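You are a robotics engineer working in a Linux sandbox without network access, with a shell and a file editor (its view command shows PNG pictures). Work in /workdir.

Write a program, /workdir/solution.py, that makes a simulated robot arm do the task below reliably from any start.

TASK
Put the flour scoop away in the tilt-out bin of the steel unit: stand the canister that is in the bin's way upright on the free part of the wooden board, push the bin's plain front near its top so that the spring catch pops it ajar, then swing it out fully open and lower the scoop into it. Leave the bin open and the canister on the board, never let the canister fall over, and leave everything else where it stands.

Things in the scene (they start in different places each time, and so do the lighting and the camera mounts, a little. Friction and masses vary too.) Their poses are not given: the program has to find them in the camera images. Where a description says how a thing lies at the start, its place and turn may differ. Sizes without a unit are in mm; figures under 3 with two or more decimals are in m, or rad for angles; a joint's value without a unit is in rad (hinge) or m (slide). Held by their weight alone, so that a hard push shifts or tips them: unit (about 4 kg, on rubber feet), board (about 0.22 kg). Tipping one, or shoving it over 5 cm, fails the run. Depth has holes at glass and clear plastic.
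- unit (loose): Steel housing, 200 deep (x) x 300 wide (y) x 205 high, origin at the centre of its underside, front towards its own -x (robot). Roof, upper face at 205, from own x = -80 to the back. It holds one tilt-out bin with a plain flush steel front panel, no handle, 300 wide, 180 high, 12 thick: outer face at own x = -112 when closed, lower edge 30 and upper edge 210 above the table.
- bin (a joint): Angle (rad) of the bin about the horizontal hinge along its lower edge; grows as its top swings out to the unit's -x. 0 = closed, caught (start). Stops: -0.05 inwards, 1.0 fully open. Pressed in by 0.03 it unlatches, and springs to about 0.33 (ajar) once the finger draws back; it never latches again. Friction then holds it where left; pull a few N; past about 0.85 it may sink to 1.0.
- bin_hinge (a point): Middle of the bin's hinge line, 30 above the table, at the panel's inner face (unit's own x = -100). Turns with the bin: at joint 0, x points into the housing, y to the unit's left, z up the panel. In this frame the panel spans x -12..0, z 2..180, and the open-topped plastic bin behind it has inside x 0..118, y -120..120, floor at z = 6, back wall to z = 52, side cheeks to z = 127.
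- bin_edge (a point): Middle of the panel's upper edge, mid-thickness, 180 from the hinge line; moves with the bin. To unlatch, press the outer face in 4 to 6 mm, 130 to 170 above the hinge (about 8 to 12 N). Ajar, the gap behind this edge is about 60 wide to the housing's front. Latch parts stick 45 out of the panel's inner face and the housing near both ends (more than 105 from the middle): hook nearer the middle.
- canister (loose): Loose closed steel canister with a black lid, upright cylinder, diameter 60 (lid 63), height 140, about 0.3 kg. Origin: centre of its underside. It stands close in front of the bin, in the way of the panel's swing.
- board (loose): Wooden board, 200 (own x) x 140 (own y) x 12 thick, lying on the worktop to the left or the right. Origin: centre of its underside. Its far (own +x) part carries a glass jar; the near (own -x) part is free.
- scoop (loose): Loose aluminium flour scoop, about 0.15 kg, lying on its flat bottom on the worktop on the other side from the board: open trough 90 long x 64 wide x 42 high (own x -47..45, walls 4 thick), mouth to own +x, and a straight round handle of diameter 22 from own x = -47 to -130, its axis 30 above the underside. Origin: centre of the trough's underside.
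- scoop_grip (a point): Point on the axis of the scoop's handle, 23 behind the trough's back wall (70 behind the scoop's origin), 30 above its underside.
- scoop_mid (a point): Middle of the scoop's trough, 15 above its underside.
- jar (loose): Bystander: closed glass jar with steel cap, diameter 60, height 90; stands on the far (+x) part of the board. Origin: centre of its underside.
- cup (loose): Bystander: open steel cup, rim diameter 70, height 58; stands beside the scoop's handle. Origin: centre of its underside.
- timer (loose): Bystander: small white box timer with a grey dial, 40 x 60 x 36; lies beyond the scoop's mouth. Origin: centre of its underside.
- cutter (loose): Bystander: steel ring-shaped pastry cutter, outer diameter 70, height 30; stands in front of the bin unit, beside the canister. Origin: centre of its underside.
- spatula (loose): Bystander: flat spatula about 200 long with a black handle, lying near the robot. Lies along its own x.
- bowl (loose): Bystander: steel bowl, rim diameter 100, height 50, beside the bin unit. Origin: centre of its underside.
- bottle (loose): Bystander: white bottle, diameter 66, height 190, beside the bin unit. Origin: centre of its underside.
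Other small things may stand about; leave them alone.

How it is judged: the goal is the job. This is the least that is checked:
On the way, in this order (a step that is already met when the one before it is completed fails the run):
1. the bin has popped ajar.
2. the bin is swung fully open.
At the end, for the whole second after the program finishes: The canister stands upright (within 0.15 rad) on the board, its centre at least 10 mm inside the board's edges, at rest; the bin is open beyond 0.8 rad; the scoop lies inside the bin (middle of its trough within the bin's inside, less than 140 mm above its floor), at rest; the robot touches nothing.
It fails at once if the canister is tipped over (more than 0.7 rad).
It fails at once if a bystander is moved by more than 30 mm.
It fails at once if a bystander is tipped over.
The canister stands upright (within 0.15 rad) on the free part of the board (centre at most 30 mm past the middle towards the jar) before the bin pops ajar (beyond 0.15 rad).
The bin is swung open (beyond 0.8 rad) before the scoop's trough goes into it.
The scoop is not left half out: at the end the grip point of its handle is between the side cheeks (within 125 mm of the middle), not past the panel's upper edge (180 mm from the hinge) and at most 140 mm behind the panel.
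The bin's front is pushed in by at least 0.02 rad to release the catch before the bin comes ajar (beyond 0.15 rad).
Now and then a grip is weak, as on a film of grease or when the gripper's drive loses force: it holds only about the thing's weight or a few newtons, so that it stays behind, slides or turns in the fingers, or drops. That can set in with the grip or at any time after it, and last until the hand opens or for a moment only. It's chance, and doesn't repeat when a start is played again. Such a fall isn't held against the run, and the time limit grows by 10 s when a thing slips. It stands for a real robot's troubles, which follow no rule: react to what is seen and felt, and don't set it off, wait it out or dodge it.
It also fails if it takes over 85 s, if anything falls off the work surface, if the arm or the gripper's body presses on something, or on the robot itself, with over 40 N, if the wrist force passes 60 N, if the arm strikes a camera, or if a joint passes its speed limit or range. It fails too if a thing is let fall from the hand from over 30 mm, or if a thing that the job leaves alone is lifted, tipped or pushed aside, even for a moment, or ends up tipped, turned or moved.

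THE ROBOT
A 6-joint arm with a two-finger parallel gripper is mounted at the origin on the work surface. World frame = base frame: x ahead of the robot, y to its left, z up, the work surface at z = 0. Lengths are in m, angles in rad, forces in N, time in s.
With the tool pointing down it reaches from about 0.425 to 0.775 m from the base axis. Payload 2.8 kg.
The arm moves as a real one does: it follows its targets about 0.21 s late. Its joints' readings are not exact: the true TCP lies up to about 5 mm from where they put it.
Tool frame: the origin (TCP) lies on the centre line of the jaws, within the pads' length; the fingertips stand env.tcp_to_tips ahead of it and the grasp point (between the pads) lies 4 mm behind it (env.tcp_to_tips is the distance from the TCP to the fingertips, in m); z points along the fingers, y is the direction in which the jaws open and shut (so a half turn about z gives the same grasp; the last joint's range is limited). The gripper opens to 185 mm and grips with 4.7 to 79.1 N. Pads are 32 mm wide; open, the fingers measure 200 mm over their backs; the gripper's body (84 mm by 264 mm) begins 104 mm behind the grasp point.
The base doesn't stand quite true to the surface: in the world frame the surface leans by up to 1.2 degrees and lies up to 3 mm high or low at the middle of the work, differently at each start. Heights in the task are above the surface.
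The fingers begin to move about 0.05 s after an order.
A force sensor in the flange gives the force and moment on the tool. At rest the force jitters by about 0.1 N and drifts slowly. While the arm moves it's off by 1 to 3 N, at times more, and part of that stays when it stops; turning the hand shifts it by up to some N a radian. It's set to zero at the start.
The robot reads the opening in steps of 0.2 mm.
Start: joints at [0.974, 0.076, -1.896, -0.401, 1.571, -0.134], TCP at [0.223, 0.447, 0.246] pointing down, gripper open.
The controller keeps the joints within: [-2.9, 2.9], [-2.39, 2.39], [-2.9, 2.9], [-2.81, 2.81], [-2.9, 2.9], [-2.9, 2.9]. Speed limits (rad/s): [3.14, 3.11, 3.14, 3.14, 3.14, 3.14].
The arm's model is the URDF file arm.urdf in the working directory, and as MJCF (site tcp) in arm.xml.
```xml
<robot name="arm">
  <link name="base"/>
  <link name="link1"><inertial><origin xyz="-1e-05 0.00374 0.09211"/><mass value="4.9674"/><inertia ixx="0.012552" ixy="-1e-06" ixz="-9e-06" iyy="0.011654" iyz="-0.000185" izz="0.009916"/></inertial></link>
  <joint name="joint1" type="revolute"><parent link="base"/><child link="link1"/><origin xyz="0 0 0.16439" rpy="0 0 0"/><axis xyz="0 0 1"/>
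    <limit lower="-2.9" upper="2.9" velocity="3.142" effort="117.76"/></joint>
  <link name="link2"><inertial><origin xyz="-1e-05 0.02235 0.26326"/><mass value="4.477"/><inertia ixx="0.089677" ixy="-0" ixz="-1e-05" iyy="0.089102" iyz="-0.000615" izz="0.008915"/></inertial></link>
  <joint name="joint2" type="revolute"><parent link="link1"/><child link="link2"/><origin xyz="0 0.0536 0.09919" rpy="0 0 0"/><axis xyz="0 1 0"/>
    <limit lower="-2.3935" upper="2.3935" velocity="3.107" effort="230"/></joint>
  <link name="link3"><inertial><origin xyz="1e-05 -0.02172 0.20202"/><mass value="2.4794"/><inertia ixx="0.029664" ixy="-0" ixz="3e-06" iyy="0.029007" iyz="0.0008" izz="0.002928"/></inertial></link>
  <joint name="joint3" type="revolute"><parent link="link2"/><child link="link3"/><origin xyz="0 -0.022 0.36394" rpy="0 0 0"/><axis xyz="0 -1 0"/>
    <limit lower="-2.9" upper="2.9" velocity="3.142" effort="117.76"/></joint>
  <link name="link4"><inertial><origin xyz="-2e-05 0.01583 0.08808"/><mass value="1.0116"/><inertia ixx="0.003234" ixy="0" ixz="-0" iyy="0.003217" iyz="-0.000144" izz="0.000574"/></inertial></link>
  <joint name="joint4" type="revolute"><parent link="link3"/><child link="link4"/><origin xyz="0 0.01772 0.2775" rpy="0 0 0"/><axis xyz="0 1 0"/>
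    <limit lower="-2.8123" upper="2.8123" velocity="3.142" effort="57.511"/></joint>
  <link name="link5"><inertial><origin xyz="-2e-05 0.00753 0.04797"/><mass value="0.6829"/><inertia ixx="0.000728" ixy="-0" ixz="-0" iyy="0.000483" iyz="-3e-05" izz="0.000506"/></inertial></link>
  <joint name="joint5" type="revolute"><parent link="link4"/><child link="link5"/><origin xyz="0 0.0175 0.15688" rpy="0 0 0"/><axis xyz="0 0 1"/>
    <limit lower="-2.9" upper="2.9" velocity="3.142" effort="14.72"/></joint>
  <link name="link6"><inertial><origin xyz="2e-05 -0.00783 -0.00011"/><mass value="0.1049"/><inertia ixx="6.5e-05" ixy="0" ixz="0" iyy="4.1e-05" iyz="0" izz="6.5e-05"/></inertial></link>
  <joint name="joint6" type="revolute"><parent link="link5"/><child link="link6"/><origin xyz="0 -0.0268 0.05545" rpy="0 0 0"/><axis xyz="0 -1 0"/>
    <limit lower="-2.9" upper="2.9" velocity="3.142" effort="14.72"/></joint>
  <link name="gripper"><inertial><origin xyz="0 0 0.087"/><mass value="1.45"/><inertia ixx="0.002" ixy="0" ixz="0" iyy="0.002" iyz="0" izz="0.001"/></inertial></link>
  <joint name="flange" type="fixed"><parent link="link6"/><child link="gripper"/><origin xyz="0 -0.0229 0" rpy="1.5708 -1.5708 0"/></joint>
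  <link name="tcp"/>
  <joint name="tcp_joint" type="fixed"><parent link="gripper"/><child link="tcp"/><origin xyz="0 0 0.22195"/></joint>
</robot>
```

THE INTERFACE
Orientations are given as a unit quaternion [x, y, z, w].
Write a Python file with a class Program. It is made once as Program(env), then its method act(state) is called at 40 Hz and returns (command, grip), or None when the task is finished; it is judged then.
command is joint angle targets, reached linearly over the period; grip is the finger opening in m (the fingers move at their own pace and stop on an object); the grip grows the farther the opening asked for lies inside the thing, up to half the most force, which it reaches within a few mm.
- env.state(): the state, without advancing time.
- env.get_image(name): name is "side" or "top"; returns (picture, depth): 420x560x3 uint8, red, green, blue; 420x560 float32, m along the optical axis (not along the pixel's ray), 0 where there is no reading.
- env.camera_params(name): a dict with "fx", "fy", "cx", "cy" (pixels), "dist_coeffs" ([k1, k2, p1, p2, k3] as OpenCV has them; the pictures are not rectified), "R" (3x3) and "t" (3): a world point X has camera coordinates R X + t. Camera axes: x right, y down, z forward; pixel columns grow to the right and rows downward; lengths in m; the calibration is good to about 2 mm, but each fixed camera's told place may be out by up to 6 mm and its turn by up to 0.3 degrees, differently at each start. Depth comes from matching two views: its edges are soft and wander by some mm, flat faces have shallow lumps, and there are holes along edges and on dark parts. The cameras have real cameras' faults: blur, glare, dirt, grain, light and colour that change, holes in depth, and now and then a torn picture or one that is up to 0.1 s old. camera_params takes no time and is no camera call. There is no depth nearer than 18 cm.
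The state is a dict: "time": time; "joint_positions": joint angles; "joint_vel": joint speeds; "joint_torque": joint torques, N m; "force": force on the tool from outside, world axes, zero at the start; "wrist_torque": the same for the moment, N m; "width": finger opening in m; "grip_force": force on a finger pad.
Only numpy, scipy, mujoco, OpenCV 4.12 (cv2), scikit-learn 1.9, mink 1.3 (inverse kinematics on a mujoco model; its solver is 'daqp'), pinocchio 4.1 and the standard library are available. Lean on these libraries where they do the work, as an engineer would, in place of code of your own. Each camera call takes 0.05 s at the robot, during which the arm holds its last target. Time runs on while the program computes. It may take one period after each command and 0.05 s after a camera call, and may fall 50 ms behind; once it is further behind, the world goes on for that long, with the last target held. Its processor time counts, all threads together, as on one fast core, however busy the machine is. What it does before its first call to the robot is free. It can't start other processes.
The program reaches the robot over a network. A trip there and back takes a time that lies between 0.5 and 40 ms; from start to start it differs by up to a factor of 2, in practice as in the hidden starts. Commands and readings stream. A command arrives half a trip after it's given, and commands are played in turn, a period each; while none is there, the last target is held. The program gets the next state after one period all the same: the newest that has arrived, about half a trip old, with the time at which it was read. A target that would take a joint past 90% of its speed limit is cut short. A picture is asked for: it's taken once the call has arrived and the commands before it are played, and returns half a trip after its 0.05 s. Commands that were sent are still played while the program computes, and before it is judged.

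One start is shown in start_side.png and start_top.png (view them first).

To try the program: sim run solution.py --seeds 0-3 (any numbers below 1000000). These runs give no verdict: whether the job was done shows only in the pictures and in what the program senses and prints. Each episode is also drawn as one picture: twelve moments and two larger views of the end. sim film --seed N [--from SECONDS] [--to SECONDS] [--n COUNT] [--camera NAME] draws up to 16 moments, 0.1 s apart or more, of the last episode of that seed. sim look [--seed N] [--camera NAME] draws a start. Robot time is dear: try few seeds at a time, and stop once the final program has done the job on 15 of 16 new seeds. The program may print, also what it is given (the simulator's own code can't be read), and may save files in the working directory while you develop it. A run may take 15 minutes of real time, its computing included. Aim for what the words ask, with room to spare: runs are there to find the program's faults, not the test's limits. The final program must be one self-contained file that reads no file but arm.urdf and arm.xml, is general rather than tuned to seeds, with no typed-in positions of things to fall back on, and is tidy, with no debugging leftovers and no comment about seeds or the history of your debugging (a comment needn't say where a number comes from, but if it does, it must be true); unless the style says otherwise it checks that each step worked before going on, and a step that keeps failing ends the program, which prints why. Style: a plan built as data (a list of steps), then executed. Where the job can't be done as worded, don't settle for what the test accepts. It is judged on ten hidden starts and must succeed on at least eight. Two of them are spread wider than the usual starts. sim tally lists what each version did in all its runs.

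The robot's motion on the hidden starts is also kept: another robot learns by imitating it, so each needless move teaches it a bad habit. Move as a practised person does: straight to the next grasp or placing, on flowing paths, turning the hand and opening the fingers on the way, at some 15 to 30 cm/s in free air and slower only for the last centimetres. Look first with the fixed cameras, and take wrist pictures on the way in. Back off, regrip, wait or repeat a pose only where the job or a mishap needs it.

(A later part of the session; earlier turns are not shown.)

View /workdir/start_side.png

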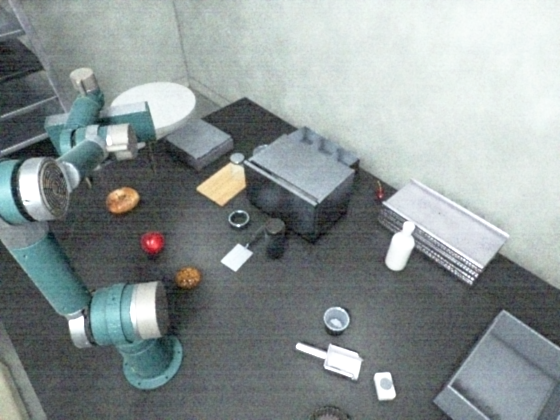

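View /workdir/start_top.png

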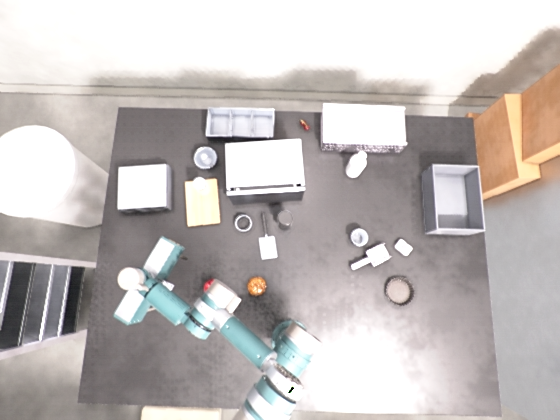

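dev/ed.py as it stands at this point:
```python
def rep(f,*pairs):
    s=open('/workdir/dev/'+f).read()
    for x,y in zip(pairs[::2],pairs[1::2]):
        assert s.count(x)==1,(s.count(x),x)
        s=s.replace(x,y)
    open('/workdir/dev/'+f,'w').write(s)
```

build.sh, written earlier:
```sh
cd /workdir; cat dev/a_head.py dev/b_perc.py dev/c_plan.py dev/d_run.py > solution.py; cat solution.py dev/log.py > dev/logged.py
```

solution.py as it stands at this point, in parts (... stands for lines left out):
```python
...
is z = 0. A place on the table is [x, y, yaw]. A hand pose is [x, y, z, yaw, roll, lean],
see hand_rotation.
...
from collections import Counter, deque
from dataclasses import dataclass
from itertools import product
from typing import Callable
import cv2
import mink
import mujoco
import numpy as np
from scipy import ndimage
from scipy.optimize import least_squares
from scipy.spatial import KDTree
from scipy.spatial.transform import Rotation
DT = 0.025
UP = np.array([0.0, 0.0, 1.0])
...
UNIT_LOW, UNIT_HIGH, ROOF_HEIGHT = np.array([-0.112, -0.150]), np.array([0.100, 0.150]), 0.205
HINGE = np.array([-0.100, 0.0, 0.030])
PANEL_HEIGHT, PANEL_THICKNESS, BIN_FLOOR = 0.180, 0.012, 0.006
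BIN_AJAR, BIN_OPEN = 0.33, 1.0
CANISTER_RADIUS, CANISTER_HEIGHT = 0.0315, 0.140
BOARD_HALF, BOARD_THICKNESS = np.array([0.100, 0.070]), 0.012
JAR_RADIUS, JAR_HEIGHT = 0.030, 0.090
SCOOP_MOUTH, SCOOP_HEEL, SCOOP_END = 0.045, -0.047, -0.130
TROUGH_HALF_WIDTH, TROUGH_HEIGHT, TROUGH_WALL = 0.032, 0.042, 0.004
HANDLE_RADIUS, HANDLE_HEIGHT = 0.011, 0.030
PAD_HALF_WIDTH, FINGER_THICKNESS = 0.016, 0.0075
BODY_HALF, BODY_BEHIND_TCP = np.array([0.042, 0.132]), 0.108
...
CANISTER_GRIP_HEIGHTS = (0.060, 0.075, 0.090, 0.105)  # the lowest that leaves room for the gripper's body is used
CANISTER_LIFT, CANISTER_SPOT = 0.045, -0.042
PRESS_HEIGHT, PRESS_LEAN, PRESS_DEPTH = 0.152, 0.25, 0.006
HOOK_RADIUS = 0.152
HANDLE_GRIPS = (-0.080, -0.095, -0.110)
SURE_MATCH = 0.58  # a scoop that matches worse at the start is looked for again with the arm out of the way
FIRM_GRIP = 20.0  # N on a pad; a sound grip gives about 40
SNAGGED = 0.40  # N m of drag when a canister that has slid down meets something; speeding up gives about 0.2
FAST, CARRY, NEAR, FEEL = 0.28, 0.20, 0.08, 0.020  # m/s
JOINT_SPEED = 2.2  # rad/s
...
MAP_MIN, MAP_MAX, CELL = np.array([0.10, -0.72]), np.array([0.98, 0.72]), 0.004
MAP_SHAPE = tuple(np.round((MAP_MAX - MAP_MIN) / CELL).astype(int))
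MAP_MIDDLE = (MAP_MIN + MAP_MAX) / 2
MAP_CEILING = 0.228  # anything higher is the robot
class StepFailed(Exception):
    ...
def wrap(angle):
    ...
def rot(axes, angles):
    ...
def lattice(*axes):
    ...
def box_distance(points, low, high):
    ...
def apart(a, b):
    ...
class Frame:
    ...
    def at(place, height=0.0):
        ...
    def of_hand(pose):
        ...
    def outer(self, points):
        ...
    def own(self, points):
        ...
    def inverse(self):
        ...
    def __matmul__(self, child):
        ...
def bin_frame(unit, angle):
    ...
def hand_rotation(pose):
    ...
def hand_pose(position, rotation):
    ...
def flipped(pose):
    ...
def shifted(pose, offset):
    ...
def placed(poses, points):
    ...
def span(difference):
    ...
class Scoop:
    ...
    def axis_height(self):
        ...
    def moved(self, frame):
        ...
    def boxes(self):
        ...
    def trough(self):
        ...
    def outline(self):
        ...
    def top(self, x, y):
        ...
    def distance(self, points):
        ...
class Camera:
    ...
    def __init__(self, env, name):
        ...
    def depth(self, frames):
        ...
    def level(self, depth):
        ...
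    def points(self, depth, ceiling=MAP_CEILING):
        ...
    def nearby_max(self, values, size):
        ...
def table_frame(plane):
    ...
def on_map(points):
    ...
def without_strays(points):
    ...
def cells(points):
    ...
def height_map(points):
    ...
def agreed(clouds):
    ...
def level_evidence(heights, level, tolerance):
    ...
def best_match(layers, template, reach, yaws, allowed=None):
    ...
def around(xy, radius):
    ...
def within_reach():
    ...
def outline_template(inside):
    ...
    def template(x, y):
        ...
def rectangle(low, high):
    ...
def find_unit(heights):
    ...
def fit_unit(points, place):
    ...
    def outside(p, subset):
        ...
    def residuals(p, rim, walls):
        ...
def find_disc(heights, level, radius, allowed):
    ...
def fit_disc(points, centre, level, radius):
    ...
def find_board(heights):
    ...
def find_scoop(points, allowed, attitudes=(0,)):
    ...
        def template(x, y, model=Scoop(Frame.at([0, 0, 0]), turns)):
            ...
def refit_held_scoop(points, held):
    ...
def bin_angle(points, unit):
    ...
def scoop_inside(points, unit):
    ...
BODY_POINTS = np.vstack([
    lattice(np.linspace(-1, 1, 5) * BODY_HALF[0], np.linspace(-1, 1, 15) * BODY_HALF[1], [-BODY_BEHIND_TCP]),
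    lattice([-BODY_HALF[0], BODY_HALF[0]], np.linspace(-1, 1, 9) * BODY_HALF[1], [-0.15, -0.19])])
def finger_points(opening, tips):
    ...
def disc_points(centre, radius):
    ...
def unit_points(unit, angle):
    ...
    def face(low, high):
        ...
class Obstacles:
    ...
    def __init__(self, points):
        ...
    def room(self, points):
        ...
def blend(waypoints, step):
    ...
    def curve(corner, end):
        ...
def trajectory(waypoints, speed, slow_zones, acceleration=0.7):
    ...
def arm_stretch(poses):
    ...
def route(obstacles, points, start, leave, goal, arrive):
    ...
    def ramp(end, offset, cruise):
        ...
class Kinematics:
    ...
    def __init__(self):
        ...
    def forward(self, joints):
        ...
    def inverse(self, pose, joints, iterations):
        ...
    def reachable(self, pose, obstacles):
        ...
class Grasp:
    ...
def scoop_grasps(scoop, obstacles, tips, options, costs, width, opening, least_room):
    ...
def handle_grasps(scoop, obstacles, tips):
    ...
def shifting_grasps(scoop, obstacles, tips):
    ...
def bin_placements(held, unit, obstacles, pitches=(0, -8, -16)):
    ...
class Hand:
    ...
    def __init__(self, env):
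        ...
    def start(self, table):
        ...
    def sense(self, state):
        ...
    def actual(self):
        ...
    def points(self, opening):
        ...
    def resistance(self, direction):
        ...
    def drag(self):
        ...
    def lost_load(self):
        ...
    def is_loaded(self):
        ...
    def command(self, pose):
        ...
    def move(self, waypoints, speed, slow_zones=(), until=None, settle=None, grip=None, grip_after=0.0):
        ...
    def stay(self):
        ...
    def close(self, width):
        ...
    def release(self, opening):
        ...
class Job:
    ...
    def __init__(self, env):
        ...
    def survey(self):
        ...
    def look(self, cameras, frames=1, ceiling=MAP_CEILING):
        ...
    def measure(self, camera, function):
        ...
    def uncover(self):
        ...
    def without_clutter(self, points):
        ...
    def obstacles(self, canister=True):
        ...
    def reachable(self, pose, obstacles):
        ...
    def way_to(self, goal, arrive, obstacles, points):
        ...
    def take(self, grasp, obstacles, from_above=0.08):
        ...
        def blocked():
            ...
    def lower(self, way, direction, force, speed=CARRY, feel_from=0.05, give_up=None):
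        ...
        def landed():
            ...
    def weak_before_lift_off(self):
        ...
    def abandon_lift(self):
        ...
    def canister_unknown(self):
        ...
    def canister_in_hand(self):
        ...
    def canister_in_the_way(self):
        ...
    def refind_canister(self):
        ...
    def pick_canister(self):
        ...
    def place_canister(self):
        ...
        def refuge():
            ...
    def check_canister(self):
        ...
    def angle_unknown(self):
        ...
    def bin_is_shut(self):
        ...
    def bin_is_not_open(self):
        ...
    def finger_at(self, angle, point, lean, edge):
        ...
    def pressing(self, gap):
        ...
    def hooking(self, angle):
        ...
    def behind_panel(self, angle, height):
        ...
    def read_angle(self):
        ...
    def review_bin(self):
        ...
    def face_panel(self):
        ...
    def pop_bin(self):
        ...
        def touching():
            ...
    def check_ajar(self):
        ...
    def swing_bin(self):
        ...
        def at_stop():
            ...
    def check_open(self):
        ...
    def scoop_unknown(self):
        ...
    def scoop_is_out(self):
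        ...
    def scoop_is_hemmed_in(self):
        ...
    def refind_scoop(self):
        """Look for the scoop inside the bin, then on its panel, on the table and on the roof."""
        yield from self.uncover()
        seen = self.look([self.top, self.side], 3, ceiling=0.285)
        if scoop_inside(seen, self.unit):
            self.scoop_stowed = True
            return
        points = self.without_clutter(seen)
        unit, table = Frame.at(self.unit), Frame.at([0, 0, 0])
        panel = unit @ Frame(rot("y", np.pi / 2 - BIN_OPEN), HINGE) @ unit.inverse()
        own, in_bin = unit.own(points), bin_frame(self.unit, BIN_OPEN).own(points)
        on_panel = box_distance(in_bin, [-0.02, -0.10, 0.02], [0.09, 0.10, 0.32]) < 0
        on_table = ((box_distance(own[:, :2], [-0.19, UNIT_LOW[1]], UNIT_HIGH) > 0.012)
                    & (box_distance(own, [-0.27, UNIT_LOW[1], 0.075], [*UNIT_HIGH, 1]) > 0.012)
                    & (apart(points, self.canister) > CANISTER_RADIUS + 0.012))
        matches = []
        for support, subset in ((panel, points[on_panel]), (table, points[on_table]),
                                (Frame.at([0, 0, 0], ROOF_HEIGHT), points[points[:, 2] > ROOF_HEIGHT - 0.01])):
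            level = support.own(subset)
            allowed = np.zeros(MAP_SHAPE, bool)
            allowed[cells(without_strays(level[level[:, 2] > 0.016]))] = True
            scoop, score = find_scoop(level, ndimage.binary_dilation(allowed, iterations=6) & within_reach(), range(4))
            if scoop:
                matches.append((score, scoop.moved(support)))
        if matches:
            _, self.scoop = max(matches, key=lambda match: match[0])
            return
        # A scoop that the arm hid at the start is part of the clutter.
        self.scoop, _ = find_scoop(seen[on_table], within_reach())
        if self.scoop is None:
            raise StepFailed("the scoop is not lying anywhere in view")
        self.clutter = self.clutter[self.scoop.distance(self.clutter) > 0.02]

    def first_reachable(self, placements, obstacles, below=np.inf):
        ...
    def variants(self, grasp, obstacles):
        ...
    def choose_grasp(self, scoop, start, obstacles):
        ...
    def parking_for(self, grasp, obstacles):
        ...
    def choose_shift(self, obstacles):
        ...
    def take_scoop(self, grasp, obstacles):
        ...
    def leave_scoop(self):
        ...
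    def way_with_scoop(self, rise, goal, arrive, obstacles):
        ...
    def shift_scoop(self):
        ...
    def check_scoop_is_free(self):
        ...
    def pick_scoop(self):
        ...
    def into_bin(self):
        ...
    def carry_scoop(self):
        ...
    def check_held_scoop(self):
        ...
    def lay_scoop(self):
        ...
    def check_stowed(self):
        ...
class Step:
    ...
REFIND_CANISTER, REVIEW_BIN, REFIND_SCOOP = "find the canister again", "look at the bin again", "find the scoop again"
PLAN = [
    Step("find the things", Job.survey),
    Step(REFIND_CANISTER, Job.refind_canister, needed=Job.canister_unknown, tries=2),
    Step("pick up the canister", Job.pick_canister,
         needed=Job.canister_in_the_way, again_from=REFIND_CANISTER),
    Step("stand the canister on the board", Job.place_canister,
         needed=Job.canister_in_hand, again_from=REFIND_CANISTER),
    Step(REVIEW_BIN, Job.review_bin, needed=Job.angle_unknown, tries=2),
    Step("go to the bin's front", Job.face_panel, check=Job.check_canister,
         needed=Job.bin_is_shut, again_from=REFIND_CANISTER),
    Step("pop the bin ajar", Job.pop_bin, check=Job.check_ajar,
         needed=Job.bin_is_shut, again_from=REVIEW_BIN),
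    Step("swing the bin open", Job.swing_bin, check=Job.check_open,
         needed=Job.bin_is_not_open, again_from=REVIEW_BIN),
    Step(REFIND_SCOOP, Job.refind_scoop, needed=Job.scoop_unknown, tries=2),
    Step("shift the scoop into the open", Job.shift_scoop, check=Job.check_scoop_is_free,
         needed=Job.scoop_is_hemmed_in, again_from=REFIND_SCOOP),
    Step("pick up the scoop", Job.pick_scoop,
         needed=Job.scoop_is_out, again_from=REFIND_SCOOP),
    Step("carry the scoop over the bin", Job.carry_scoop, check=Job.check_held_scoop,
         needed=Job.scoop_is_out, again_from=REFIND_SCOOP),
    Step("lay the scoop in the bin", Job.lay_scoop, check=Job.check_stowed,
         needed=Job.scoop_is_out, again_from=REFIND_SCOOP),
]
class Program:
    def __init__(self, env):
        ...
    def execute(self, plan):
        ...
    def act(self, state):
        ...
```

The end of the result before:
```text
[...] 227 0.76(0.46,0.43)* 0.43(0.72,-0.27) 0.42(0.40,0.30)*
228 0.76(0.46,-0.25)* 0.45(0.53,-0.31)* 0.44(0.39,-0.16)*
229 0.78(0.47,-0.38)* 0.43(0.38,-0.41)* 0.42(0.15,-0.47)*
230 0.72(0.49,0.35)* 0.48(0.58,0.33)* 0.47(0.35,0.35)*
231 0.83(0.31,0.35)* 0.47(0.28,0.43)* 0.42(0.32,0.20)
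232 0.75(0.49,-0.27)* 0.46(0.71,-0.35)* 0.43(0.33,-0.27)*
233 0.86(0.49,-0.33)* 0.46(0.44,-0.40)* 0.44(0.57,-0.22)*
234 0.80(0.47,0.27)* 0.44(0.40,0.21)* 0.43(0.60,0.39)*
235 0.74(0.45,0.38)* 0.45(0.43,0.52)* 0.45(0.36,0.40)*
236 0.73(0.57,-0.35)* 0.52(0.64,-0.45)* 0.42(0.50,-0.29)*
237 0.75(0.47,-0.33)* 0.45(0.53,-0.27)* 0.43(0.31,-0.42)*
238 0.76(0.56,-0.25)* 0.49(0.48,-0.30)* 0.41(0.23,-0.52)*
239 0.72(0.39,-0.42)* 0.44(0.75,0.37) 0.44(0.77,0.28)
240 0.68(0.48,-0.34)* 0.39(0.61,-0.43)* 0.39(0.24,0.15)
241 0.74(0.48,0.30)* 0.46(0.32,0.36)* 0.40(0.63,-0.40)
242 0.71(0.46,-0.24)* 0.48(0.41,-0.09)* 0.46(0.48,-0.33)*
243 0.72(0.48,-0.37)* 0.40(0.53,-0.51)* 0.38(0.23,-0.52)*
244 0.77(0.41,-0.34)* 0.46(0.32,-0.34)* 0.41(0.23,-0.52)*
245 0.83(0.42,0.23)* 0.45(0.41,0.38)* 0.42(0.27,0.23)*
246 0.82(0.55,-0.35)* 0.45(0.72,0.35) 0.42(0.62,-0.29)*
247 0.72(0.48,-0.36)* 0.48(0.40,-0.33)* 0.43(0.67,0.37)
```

```bash
cd /workdir && python3 - <<'X'
import sys,re;sys.path.insert(0,'dev')
from ed import rep
rep('d_run.py','''        seen = self.look([self.top, self.side], 3, ceiling=0.285)
        if scoop_inside(seen, self.unit):
            self.scoop_stowed = True
            return
''','''        clouds = [self.look([camera], 3, ceiling=0.285) for camera in (self.top, self.side)]
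        if scoop_inside(np.vstack(clouds), self.unit):
            self.scoop_stowed = True
            return
        seen = agreed(clouds)
''','find_scoop(seen[on_table], within_reach())','find_scoop(seen[on_table], within_reach() & ~around(self.board, 0.15))')
X
sh dev/build.sh; sed -n '/def refind_scoop/,/def first_reachable/p' solution.py
export OMP_NUM_THREADS=1 OPENBLAS_NUM_THREADS=1; python3 dev/t_plan.py 116 $(seq 200 247) 2>&1 | cut -c1-190; python3 dev/t_plan.py | grep -vE "^[0-9]+ 0.06 T2[0-4]" | cut -c1-190
```

```text
    def refind_scoop(self):
        """Look for the scoop inside the bin, then on its panel, on the table and on the roof."""
        yield from self.uncover()
        clouds = [self.look([camera], 3, ceiling=0.285) for camera in (self.top, self.side)]
        if scoop_inside(np.vstack(clouds), self.unit):
            self.scoop_stowed = True
            return
        seen = agreed(clouds)
        points = self.without_clutter(seen)
        unit, table = Frame.at(self.unit), Frame.at([0, 0, 0])
        panel = unit @ Frame(rot("y", np.pi / 2 - BIN_OPEN), HINGE) @ unit.inverse()
        own, in_bin = unit.own(points), bin_frame(self.unit, BIN_OPEN).own(points)
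        on_panel = box_distance(in_bin, [-0.02, -0.10, 0.02], [0.09, 0.10, 0.32]) < 0
        on_table = ((box_distance(own[:, :2], [-0.19, UNIT_LOW[1]], UNIT_HIGH) > 0.012)
                    & (box_distance(own, [-0.27, UNIT_LOW[1], 0.075], [*UNIT_HIGH, 1]) > 0.012)
                    & (apart(points, self.canister) > CANISTER_RADIUS + 0.012))
        matches = []
        for support, subset in ((panel, points[on_panel]), (table, points[on_table]),
                                (Frame.at([0, 0, 0], ROOF_HEIGHT), points[points[:, 2] > ROOF_HEIGHT - 0.01])):
            level = support.own(subset)
            allowed = np.zeros(MAP_SHAPE, bool)
            allowed[cells(without_strays(level[level[:, 2] > 0.016]))] = True
            scoop, score = find_scoop(level, ndimage.binary_dilation(allowed, iterations=6) & within_reach(), range(4))
            if scoop:
                matches.append((score, scoop.moved(support)))
        if matches:
            _, self.scoop = max(matches, key=lambda match: match[0])
            return
        # A scoop that the arm hid at the start is part of the clutter.
        self.scoop, _ = find_scoop(seen[on_table], within_reach() & ~around(self.board, 0.15))
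        if self.scoop is None:
            raise StepFailed("the scoop is not lying anywhere in view")
        self.clutter = self.clutter[self.scoop.distance(self.clutter) > 0.02]

    def first_reachable(self, placements, obstacles, below=np.inf):
116 0.09 T23.0 err0.0 v1.29 q3 -2.43 -1.17 q6 2.12 cpu [0.29 0.07 0.03] [ 0. 22.] 28/28/20:2w0.24 28/20/-4:3w0.14 4/28/8:4w0.21 -4/24/28:4w0.21 24/20/24:3w0.28
200 0.06 T23.6 err0.0 v1.09 q3 -2.18 -1.09 q6 2.69 cpu [0.29 0.12 0.04] [ -0. -22.] 28/16/20:2w0.25 28/24/-4:3w0.11 12/12/4:3w0.23 -4/28/28:4w0.18 28/16/28:2w0.29
201 0.06 T21.7 err0.0 v1.24 q3 -2.43 -1.74 q6 0.70 cpu [0.29 0.06 0.05] [ 0. 22.] 28/20/20:2w0.24 24/24/-4:3w0.11 12/16/8:4w0.21 -4/24/24:3w0.23 20/24/24:3w0.28
202 0.06 T21.7 err0.0 v1.48 q3 -2.51 -1.69 q6 0.75 cpu [0.3  0.05 0.03] [ 0. 22.] 28/20/20:2w0.24 20/28/-4:3w0.13 12/12/8:3w0.23 -4/28/28:3w0.21 28/16/24:3w0.28
203 0.06 T21.6 err0.0 v1.26 q3 -2.47 -1.69 q6 0.83 cpu [0.29 0.04 0.04] [ 0. 22.] 28/20/20:2w0.25 28/20/-4:3w0.13 12/16/8:4w0.21 -4/28/28:4w0.18 28/20/24:3w0.28
204 0.06 T21.7 err0.0 v1.23 q3 -2.36 -1.53 q6 0.86 cpu [0.29 0.08 0.05] [0. 2.] 28/16/20:2w0.24 20/20/-4:3w0.11 12/12/8:3w0.23 -4/28/20:3w0.25 20/28/20:2w0.30
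205 0.06 T23.6 err0.0 v1.24 q3 -2.43 -1.26 q6 1.93 cpu [0.26 0.07 0.05] [-20.   2.] 28/20/24:2w0.24 28/28/-4:3w0.13 12/16/8:4w0.21 -4/24/12:3w0.25 12/20/24:3w0.28
206 0.06 T23.3 err0.0 v1.19 q3 -2.33 -1.43 q6 2.01 cpu [0.28 0.07 0.06] [ 0. 22.] 28/16/20:2w0.25 12/28/-4:3w0.13 12/12/8:3w0.23 -4/28/28:3w0.25 28/20/24:3w0.28
207 0.06 T22.0 err0.0 v1.44 q3 -2.38 -1.65 q6 0.90 cpu [0.28 0.05 0.05] [ 0. 22.] 28/16/20:2w0.24 28/24/-4:3w0.11 12/16/8:4w0.23 -4/24/28:3w0.23 28/12/24:3w0.28
208 0.06 T23.4 err0.0 v1.51 q3 -2.47 -1.37 q6 2.37 cpu [0.29 0.06 0.04] [ 0. 22.] 28/16/20:2w0.24 24/16/-4:4w0.13 12/16/8:4w0.21 -4/24/28:3w0.23 28/24/24:3w0.28
209 0.06 T21.0 err0.0 v1.67 q3 -2.48 -1.47 q6 0.90 cpu [0.28 0.04 0.04] [-10.  22.] 28/20/24:2w0.24 28/20/-4:4w0.11 12/12/8:3w0.23 -4/28/16:3w0.21 16/20/24:3w0.29
210 0.06 T22.8 err0.0 v1.44 q3 -2.48 -1.62 q6 1.08 cpu [0.28 0.04 0.03] [ 0. 22.] 28/20/20:2w0.25 28/24/-4:3w0.11 12/16/8:3w0.25 -4/28/28:3w0.21 28/24/24:3w0.28
211 0.06 T24.2 err0.0 v1.83 q3 -2.45 -0.58 q6 2.57 cpu [0.28 0.09 0.07] [ 0. 22.] 28/20/20:2w0.24 28/28/-4:3w0.13 12/12/8:3w0.25 -4/28/28:4w0.21 28/16/24:3w0.28
212 0.06 T22.1 err0.0 v1.20 q3 -2.29 -1.57 q6 1.00 cpu [0.54 0.53 0.53] None 28/20/24:2w0.25 12/24/-4:3w0.11 12/12/8:3w0.23 -4/28/28:2w0.33 28/28/28:2w0.37 28/28/28:2w0.37 28/28/28:2w0.37
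     Failed to shift the scoop into the open: there is no room to take hold of the scoop. Trying again.
     Failed to shift the scoop into the open: there is no room to take hold of the scoop. Trying again.
     Failed to shift the scoop into the open: there is no room to take hold of the scoop. Trying again.
     Stopped: could not shift the scoop into the open: there is no room to take hold of the scoop.
213 0.105 T22.5 err0.0 v1.26 q3 -2.35 -1.50 q6 1.66 cpu [0.29 0.11 0.04] [ 0. 12.] 28/28/20:2w0.24 28/28/-4:4w0.17 4/24/4:3w0.25 -4/28/16:3w0.25 16/20/24:3w0.29
214 0.06 T23.7 err0.0 v1.42 q3 -2.55 -1.58 q6 1.58 cpu [0.29 0.08 0.05] [ 0. 12.] 28/16/20:2w0.24 28/20/-4:3w0.13 12/12/8:4w0.21 -4/28/16:3w0.25 16/16/24:3w0.28
215 0.06 T22.4 err0.0 v1.53 q3 -2.41 -1.01 q6 2.42 cpu [0.29 0.05 0.04] [ 0. 22.] 28/20/20:2w0.24 12/20/-4:3w0.11 12/16/8:4w0.23 -4/20/28:4w0.18 28/20/24:3w0.28
216 0.06 T21.0 err0.0 v2.03 q3 -2.61 -1.59 q6 0.61 cpu [0.28 0.1  0.05] [-10.  22.] 28/16/20:2w0.25 28/28/-4:3w0.13 12/12/8:3w0.23 -4/16/28:3w0.18 4/4/24:3w0.29
217 0.06 T22.8 err0.0 v1.39 q3 -2.29 -1.25 q6 2.03 cpu [0.29 0.04 0.04] [ 0. 22.] 28/20/20:2w0.25 28/20/-4:3w0.11 12/12/8:3w0.23 -4/20/28:4w0.18 28/20/24:3w0.28
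218 0.06 T24.5 err0.0 v1.32 q3 -2.31 -1.28 q6 1.54 cpu [0.29 0.07 0.06] [0. 2.] 28/16/20:2w0.24 8/28/-4:3w0.13 12/12/8:3w0.23 -4/28/20:3w0.25 20/20/20:3w0.28
219 0.06 T24.2 err0.0 v1.25 q3 -2.41 -1.13 q6 2.45 cpu [0.3  0.06 0.04] [ 0. 22.] 28/20/24:2w0.24 28/20/-4:4w0.13 12/16/4:3w0.25 -4/24/24:3w0.23 24/16/24:3w0.28
220 0.06 T21.3 err0.0 v2.01 q3 -2.64 -1.62 q6 0.49 cpu [0.28 0.04 0.03] [ 0. 22.] 28/20/20:2w0.24 16/20/-4:3w0.13 12/16/8:4w0.21 -4/20/28:4w0.17 28/20/24:2w0.28
221 0.06 T24.2 err0.0 v1.23 q3 -2.26 -0.94 q6 2.61 cpu [0.28 0.06 0.05] [ 0. 22.] 28/16/20:2w0.25 8/24/-4:3w0.11 12/12/8:3w0.23 -4/24/28:3w0.23 28/20/24:3w0.28
222 0.06 T21.6 err0.0 v1.80 q3 -2.64 -1.61 q6 1.38 cpu [0.29 0.04 0.04] [ 0. 22.] 28/20/20:2w0.25 28/20/-4:4w0.13 12/16/4:4w0.21 -4/28/28:4w0.18 28/20/24:2w0.28
223 0.06 T24.3 err0.0 v1.46 q3 -2.48 -0.86 q6 2.46 cpu [0.29 0.07 0.06] [ 0. 22.] 28/20/20:2w0.25 28/20/-4:3w0.13 12/16/8:4w0.23 -4/20/28:3w0.23 28/28/24:3w0.33
224 0.06 T22.4 err0.0 v1.29 q3 -2.49 -1.48 q6 0.65 cpu [0.29 0.05 0.04] [ 0. 22.] 28/20/20:2w0.24 24/28/-4:3w0.12 12/16/8:3w0.23 -4/24/28:4w0.18 24/24/24:3w0.28
225 0.06 T22.3 err0.0 v1.31 q3 -2.62 -1.48 q6 1.17 cpu [0.3  0.05 0.04] [ 0. 22.] 28/16/20:2w0.25 12/28/-4:3w0.13 12/12/8:4w0.21 -4/28/28:4w0.18 28/24/24:3w0.28
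226 0.06 T23.8 err0.0 v1.32 q3 -2.43 -1.01 q6 2.71 cpu [0.3  0.13 0.04] [-10.  22.] 28/20/24:2w0.24 28/20/-4:3w0.13 12/16/8:4w0.21 -4/20/28:3w0.23 28/20/24:3w0.29
227 0.06 T23.3 err0.0 v1.59 q3 -2.25 -1.10 q6 2.74 cpu [0.28 0.08 0.04] [ 0. 12.] 28/16/20:2w0.24 28/20/-4:3w0.11 12/16/8:4w0.21 -4/20/28:4w0.18 28/20/24:3w0.29
228 0.06 T23.5 err0.0 v1.27 q3 -2.27 -1.32 q6 2.69 cpu [0.29 0.12 0.04] [ -0. -22.] 28/20/24:2w0.24 12/28/-4:3w0.13 12/12/8:3w0.23 -4/28/28:3w0.21 28/20/28:3w0.29
229 0.06 T22.8 err0.0 v1.24 q3 -2.45 -1.71 q6 1.21 cpu [0.29 0.05 0.04] [ 0. 22.] 28/16/4:2w0.24 12/28/-4:3w0.13 12/12/8:3w0.23 -4/20/24:4w0.17 24/24/24:3w0.28
230 0.06 T23.1 err0.0 v1.08 q3 -2.26 -1.23 q6 2.52 cpu [0.3  0.07 0.05] [ -0. -22.] 28/16/20:2w0.25 24/24/-4:3w0.11 12/16/4:4w0.23 -4/28/28:4w0.21 28/16/24:3w0.28
231 0.06 T23.2 err0.0 v1.59 q3 -2.29 -1.53 q6 2.22 cpu [0.27 0.06 0.04] [ 0. 22.] 28/20/24:2w0.25 12/28/-4:3w0.15 12/12/8:3w0.23 -4/16/28:3w0.17 24/24/24:2w0.28
232 0.06 T23.6 err0.0 v1.32 q3 -2.45 -0.55 q6 2.25 cpu [0.3  0.09 0.07] [-28.   2.] 28/16/20:2w0.25 8/20/-4:3w0.11 12/12/4:4w0.21 -4/20/16:3w0.25 16/28/24:3w0.33
233 0.06 T22.7 err0.0 v1.32 q3 -2.36 -1.73 q6 1.88 cpu [0.28 0.05 0.04] [ 0. 22.] 28/20/20:2w0.24 8/28/-4:3w0.13 12/12/8:3w0.23 -4/20/28:3w0.21 28/24/24:3w0.28
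234 0.06 T21.7 err3.5 v2.18 q3 -2.65 -1.66 q6 0.84 cpu [0.29 0.06 0.04] [-20.  22.] 28/16/20:2w0.24 28/20/-4:3w0.11 12/16/8:4w0.21 -4/28/16:3w0.21 16/24/24:3w0.29
235 0.06 T21.7 err0.0 v1.10 q3 -2.47 -1.46 q6 1.04 cpu [0.28 0.04 0.04] [ 0. 22.] 28/20/24:2w0.23 12/16/-4:4w0.11 12/16/8:4w0.21 -4/24/28:4w0.17 28/20/24:3w0.28
236 0.06 T22.9 err0.0 v1.52 q3 -2.52 -1.71 q6 0.38 cpu [0.29 0.08 0.07] [28. 22.] 28/20/24:2w0.24 24/20/-4:4w0.13 12/16/8:4w0.21 -4/24/16:3w0.23 16/28/24:3w0.33
237 0.06 T23.8 err0.0 v1.24 q3 -2.29 -1.42 q6 1.81 cpu [0.3  0.06 0.04] [ 0. 12.] 28/20/20:2w0.25 28/28/-4:3w0.13 12/12/8:3w0.23 -4/24/28:3w0.23 28/20/24:3w0.28
238 0.06 T22.4 err0.0 v1.24 q3 -2.38 -1.49 q6 1.37 cpu [0.29 0.06 0.05] [ 0. 22.] 28/20/20:2w0.24 28/20/-4:3w0.13 12/16/4:4w0.21 -4/24/28:3w0.23 28/24/24:3w0.28
239 0.06 T23.3 err0.0 v1.25 q3 -2.61 -1.75 q6 1.06 cpu [0.29 0.05 0.04] [ 0. 22.] 28/20/24:2w0.25 28/24/-4:3w0.13 12/12/8:4w0.21 -4/20/24:4w0.17 20/24/24:3w0.28
240 0.06 T22.0 err0.0 v1.48 q3 -2.64 -1.61 q6 0.51 cpu [0.29 0.04 0.04] [ 0. 22.] 28/20/20:2w0.25 12/28/-4:3w0.13 12/12/4:3w0.23 -4/20/28:4w0.17 28/20/24:3w0.28
241 0.06 T23.7 err0.0 v1.28 q3 -2.34 -1.37 q6 2.74 cpu [0.29 0.1  0.04] [ 0. 12.] 28/20/24:2w0.24 28/20/-4:3w0.11 12/16/8:4w0.21 -4/28/28:3w0.21 28/20/24:3w0.29
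242 0.06 T22.6 err0.0 v1.95 q3 -2.34 -1.53 q6 2.66 cpu [0.29 0.08 0.06] [ 0. 22.] 28/20/20:2w0.25 28/28/-4:3w0.13 12/12/8:3w0.23 -4/28/28:3w0.23 28/24/24:3w0.28
243 0.06 T22.2 err0.0 v1.14 q3 -2.45 -1.60 q6 0.43 cpu [0.29 0.04 0.04] [ 0. 22.] 28/20/20:2w0.24 12/28/-4:3w0.13 12/12/8:3w0.23 -4/20/28:4w0.18 28/20/24:3w0.28
244 0.06 T22.6 err0.0 v1.64 q3 -2.54 -1.46 q6 0.92 cpu [0.28 0.04 0.04] [ 0. 22.] 28/16/20:2w0.25 28/20/-4:4w0.13 12/16/8:3w0.25 -4/20/28:4w0.18 28/20/24:3w0.28
245 0.06 T28.3 err0.0 v1.29 q3 -2.27 -1.52 q6 1.58 cpu [0.28 0.12 0.1 ] [ 0. 22.] 28/20/20:2w0.25 28/20/-4:4w0.11 12/12/8:3w0.23 -4/20/12:4w0.18 -4/12/28:4w0.09 28/28/20:3w0.11 20/20/24:3w0.
246 0.06 T22.9 err0.0 v1.17 q3 -2.31 -1.33 q6 1.87 cpu [0.28 0.07 0.04] [0. 2.] 28/16/20:2w0.25 28/20/-4:4w0.11 12/12/8:3w0.25 -4/28/16:3w0.23 16/20/24:3w0.28
247 0.06 T22.8 err0.0 v1.24 q3 -2.38 -1.61 q6 1.00 cpu [0.29 0.06 0.05] [ 0. 22.] 28/16/20:2w0.24 28/20/-4:3w0.11 12/16/8:4w0.21 -4/24/28:3w0.23 28/12/24:3w0.28
14 0.06 T27.1 err0.0 v1.35 q3 -2.32 -0.70 q6 2.52 cpu [0.27 0.13 0.05] [ 0. 22.] 28/20/20:2w0.25 28/20/-4:3w0.11 12/12/8:3w0.23 -4/20/12:3w0.25 12/28/24:3w0.11 16/16/24:3w0.28
20 0.06 T29.7 err0.0 v1.86 q3 -2.45 -1.15 q6 2.75 cpu [0.29 0.12 0.04] [ -0. -22.] 28/20/20:2w0.25 28/20/-4:3w0.11 12/16/8:4w0.21 -4/16/20:4w0.21 20/28/20:3w0.11 8/28/28:3w0.11 20/24/28:2w0.
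34 0.06 T27.6 err3.6 v2.04 q3 -2.33 -0.72 q6 0.92 cpu [0.28 0.1  0.06] [ 0. 22.] 28/20/20:2w0.25 20/28/-4:3w0.13 12/12/8:3w0.23 -4/28/12:3w0.25 12/24/28:3w0.11 28/28/28:3w0.11 28/20/24:3w0.2
39 0.06 T29.2 err0.0 v1.92 q3 -2.45 -1.00 q6 2.46 cpu [0.26 0.13 0.05] [ 0. 22.] 28/20/20:2w0.24 8/20/-4:3w0.11 12/12/8:3w0.23 -4/20/20:4w0.25 20/28/20:3w0.11 28/28/28:3w0.11 20/20/24:3w0.28
42 0.06 T27.6 err0.0 v1.19 q3 -2.43 -1.59 q6 1.83 cpu [0.29 0.13 0.04] [ 0. 22.] 28/20/24:2w0.24 28/28/-4:3w0.13 12/12/8:4w0.21 -4/28/28:3w0.23 28/28/24:3w0.11 28/28/20:3w0.11 24/20/24:3w0.2
44 0.105 T22.3 err0.0 v1.51 q3 -2.47 -1.52 q6 2.22 cpu [0.29 0.05 0.04] [ 0. 22.] 28/28/20:2w0.26 28/24/-4:4w0.17 0/12/8:3w0.25 -4/20/24:3w0.21 24/24/24:3w0.28
46 0.06 T28.8 err0.0 v1.83 q3 -2.60 -0.96 q6 2.58 cpu [0.31 0.1  0.05] [ 0. 12.] 28/20/24:2w0.25 28/28/-4:3w0.13 12/12/8:3w0.23 -4/20/28:4w0.18 16/20/28:4w0.11 28/99/24:3w0.11 28/20/24:3w0.2
```

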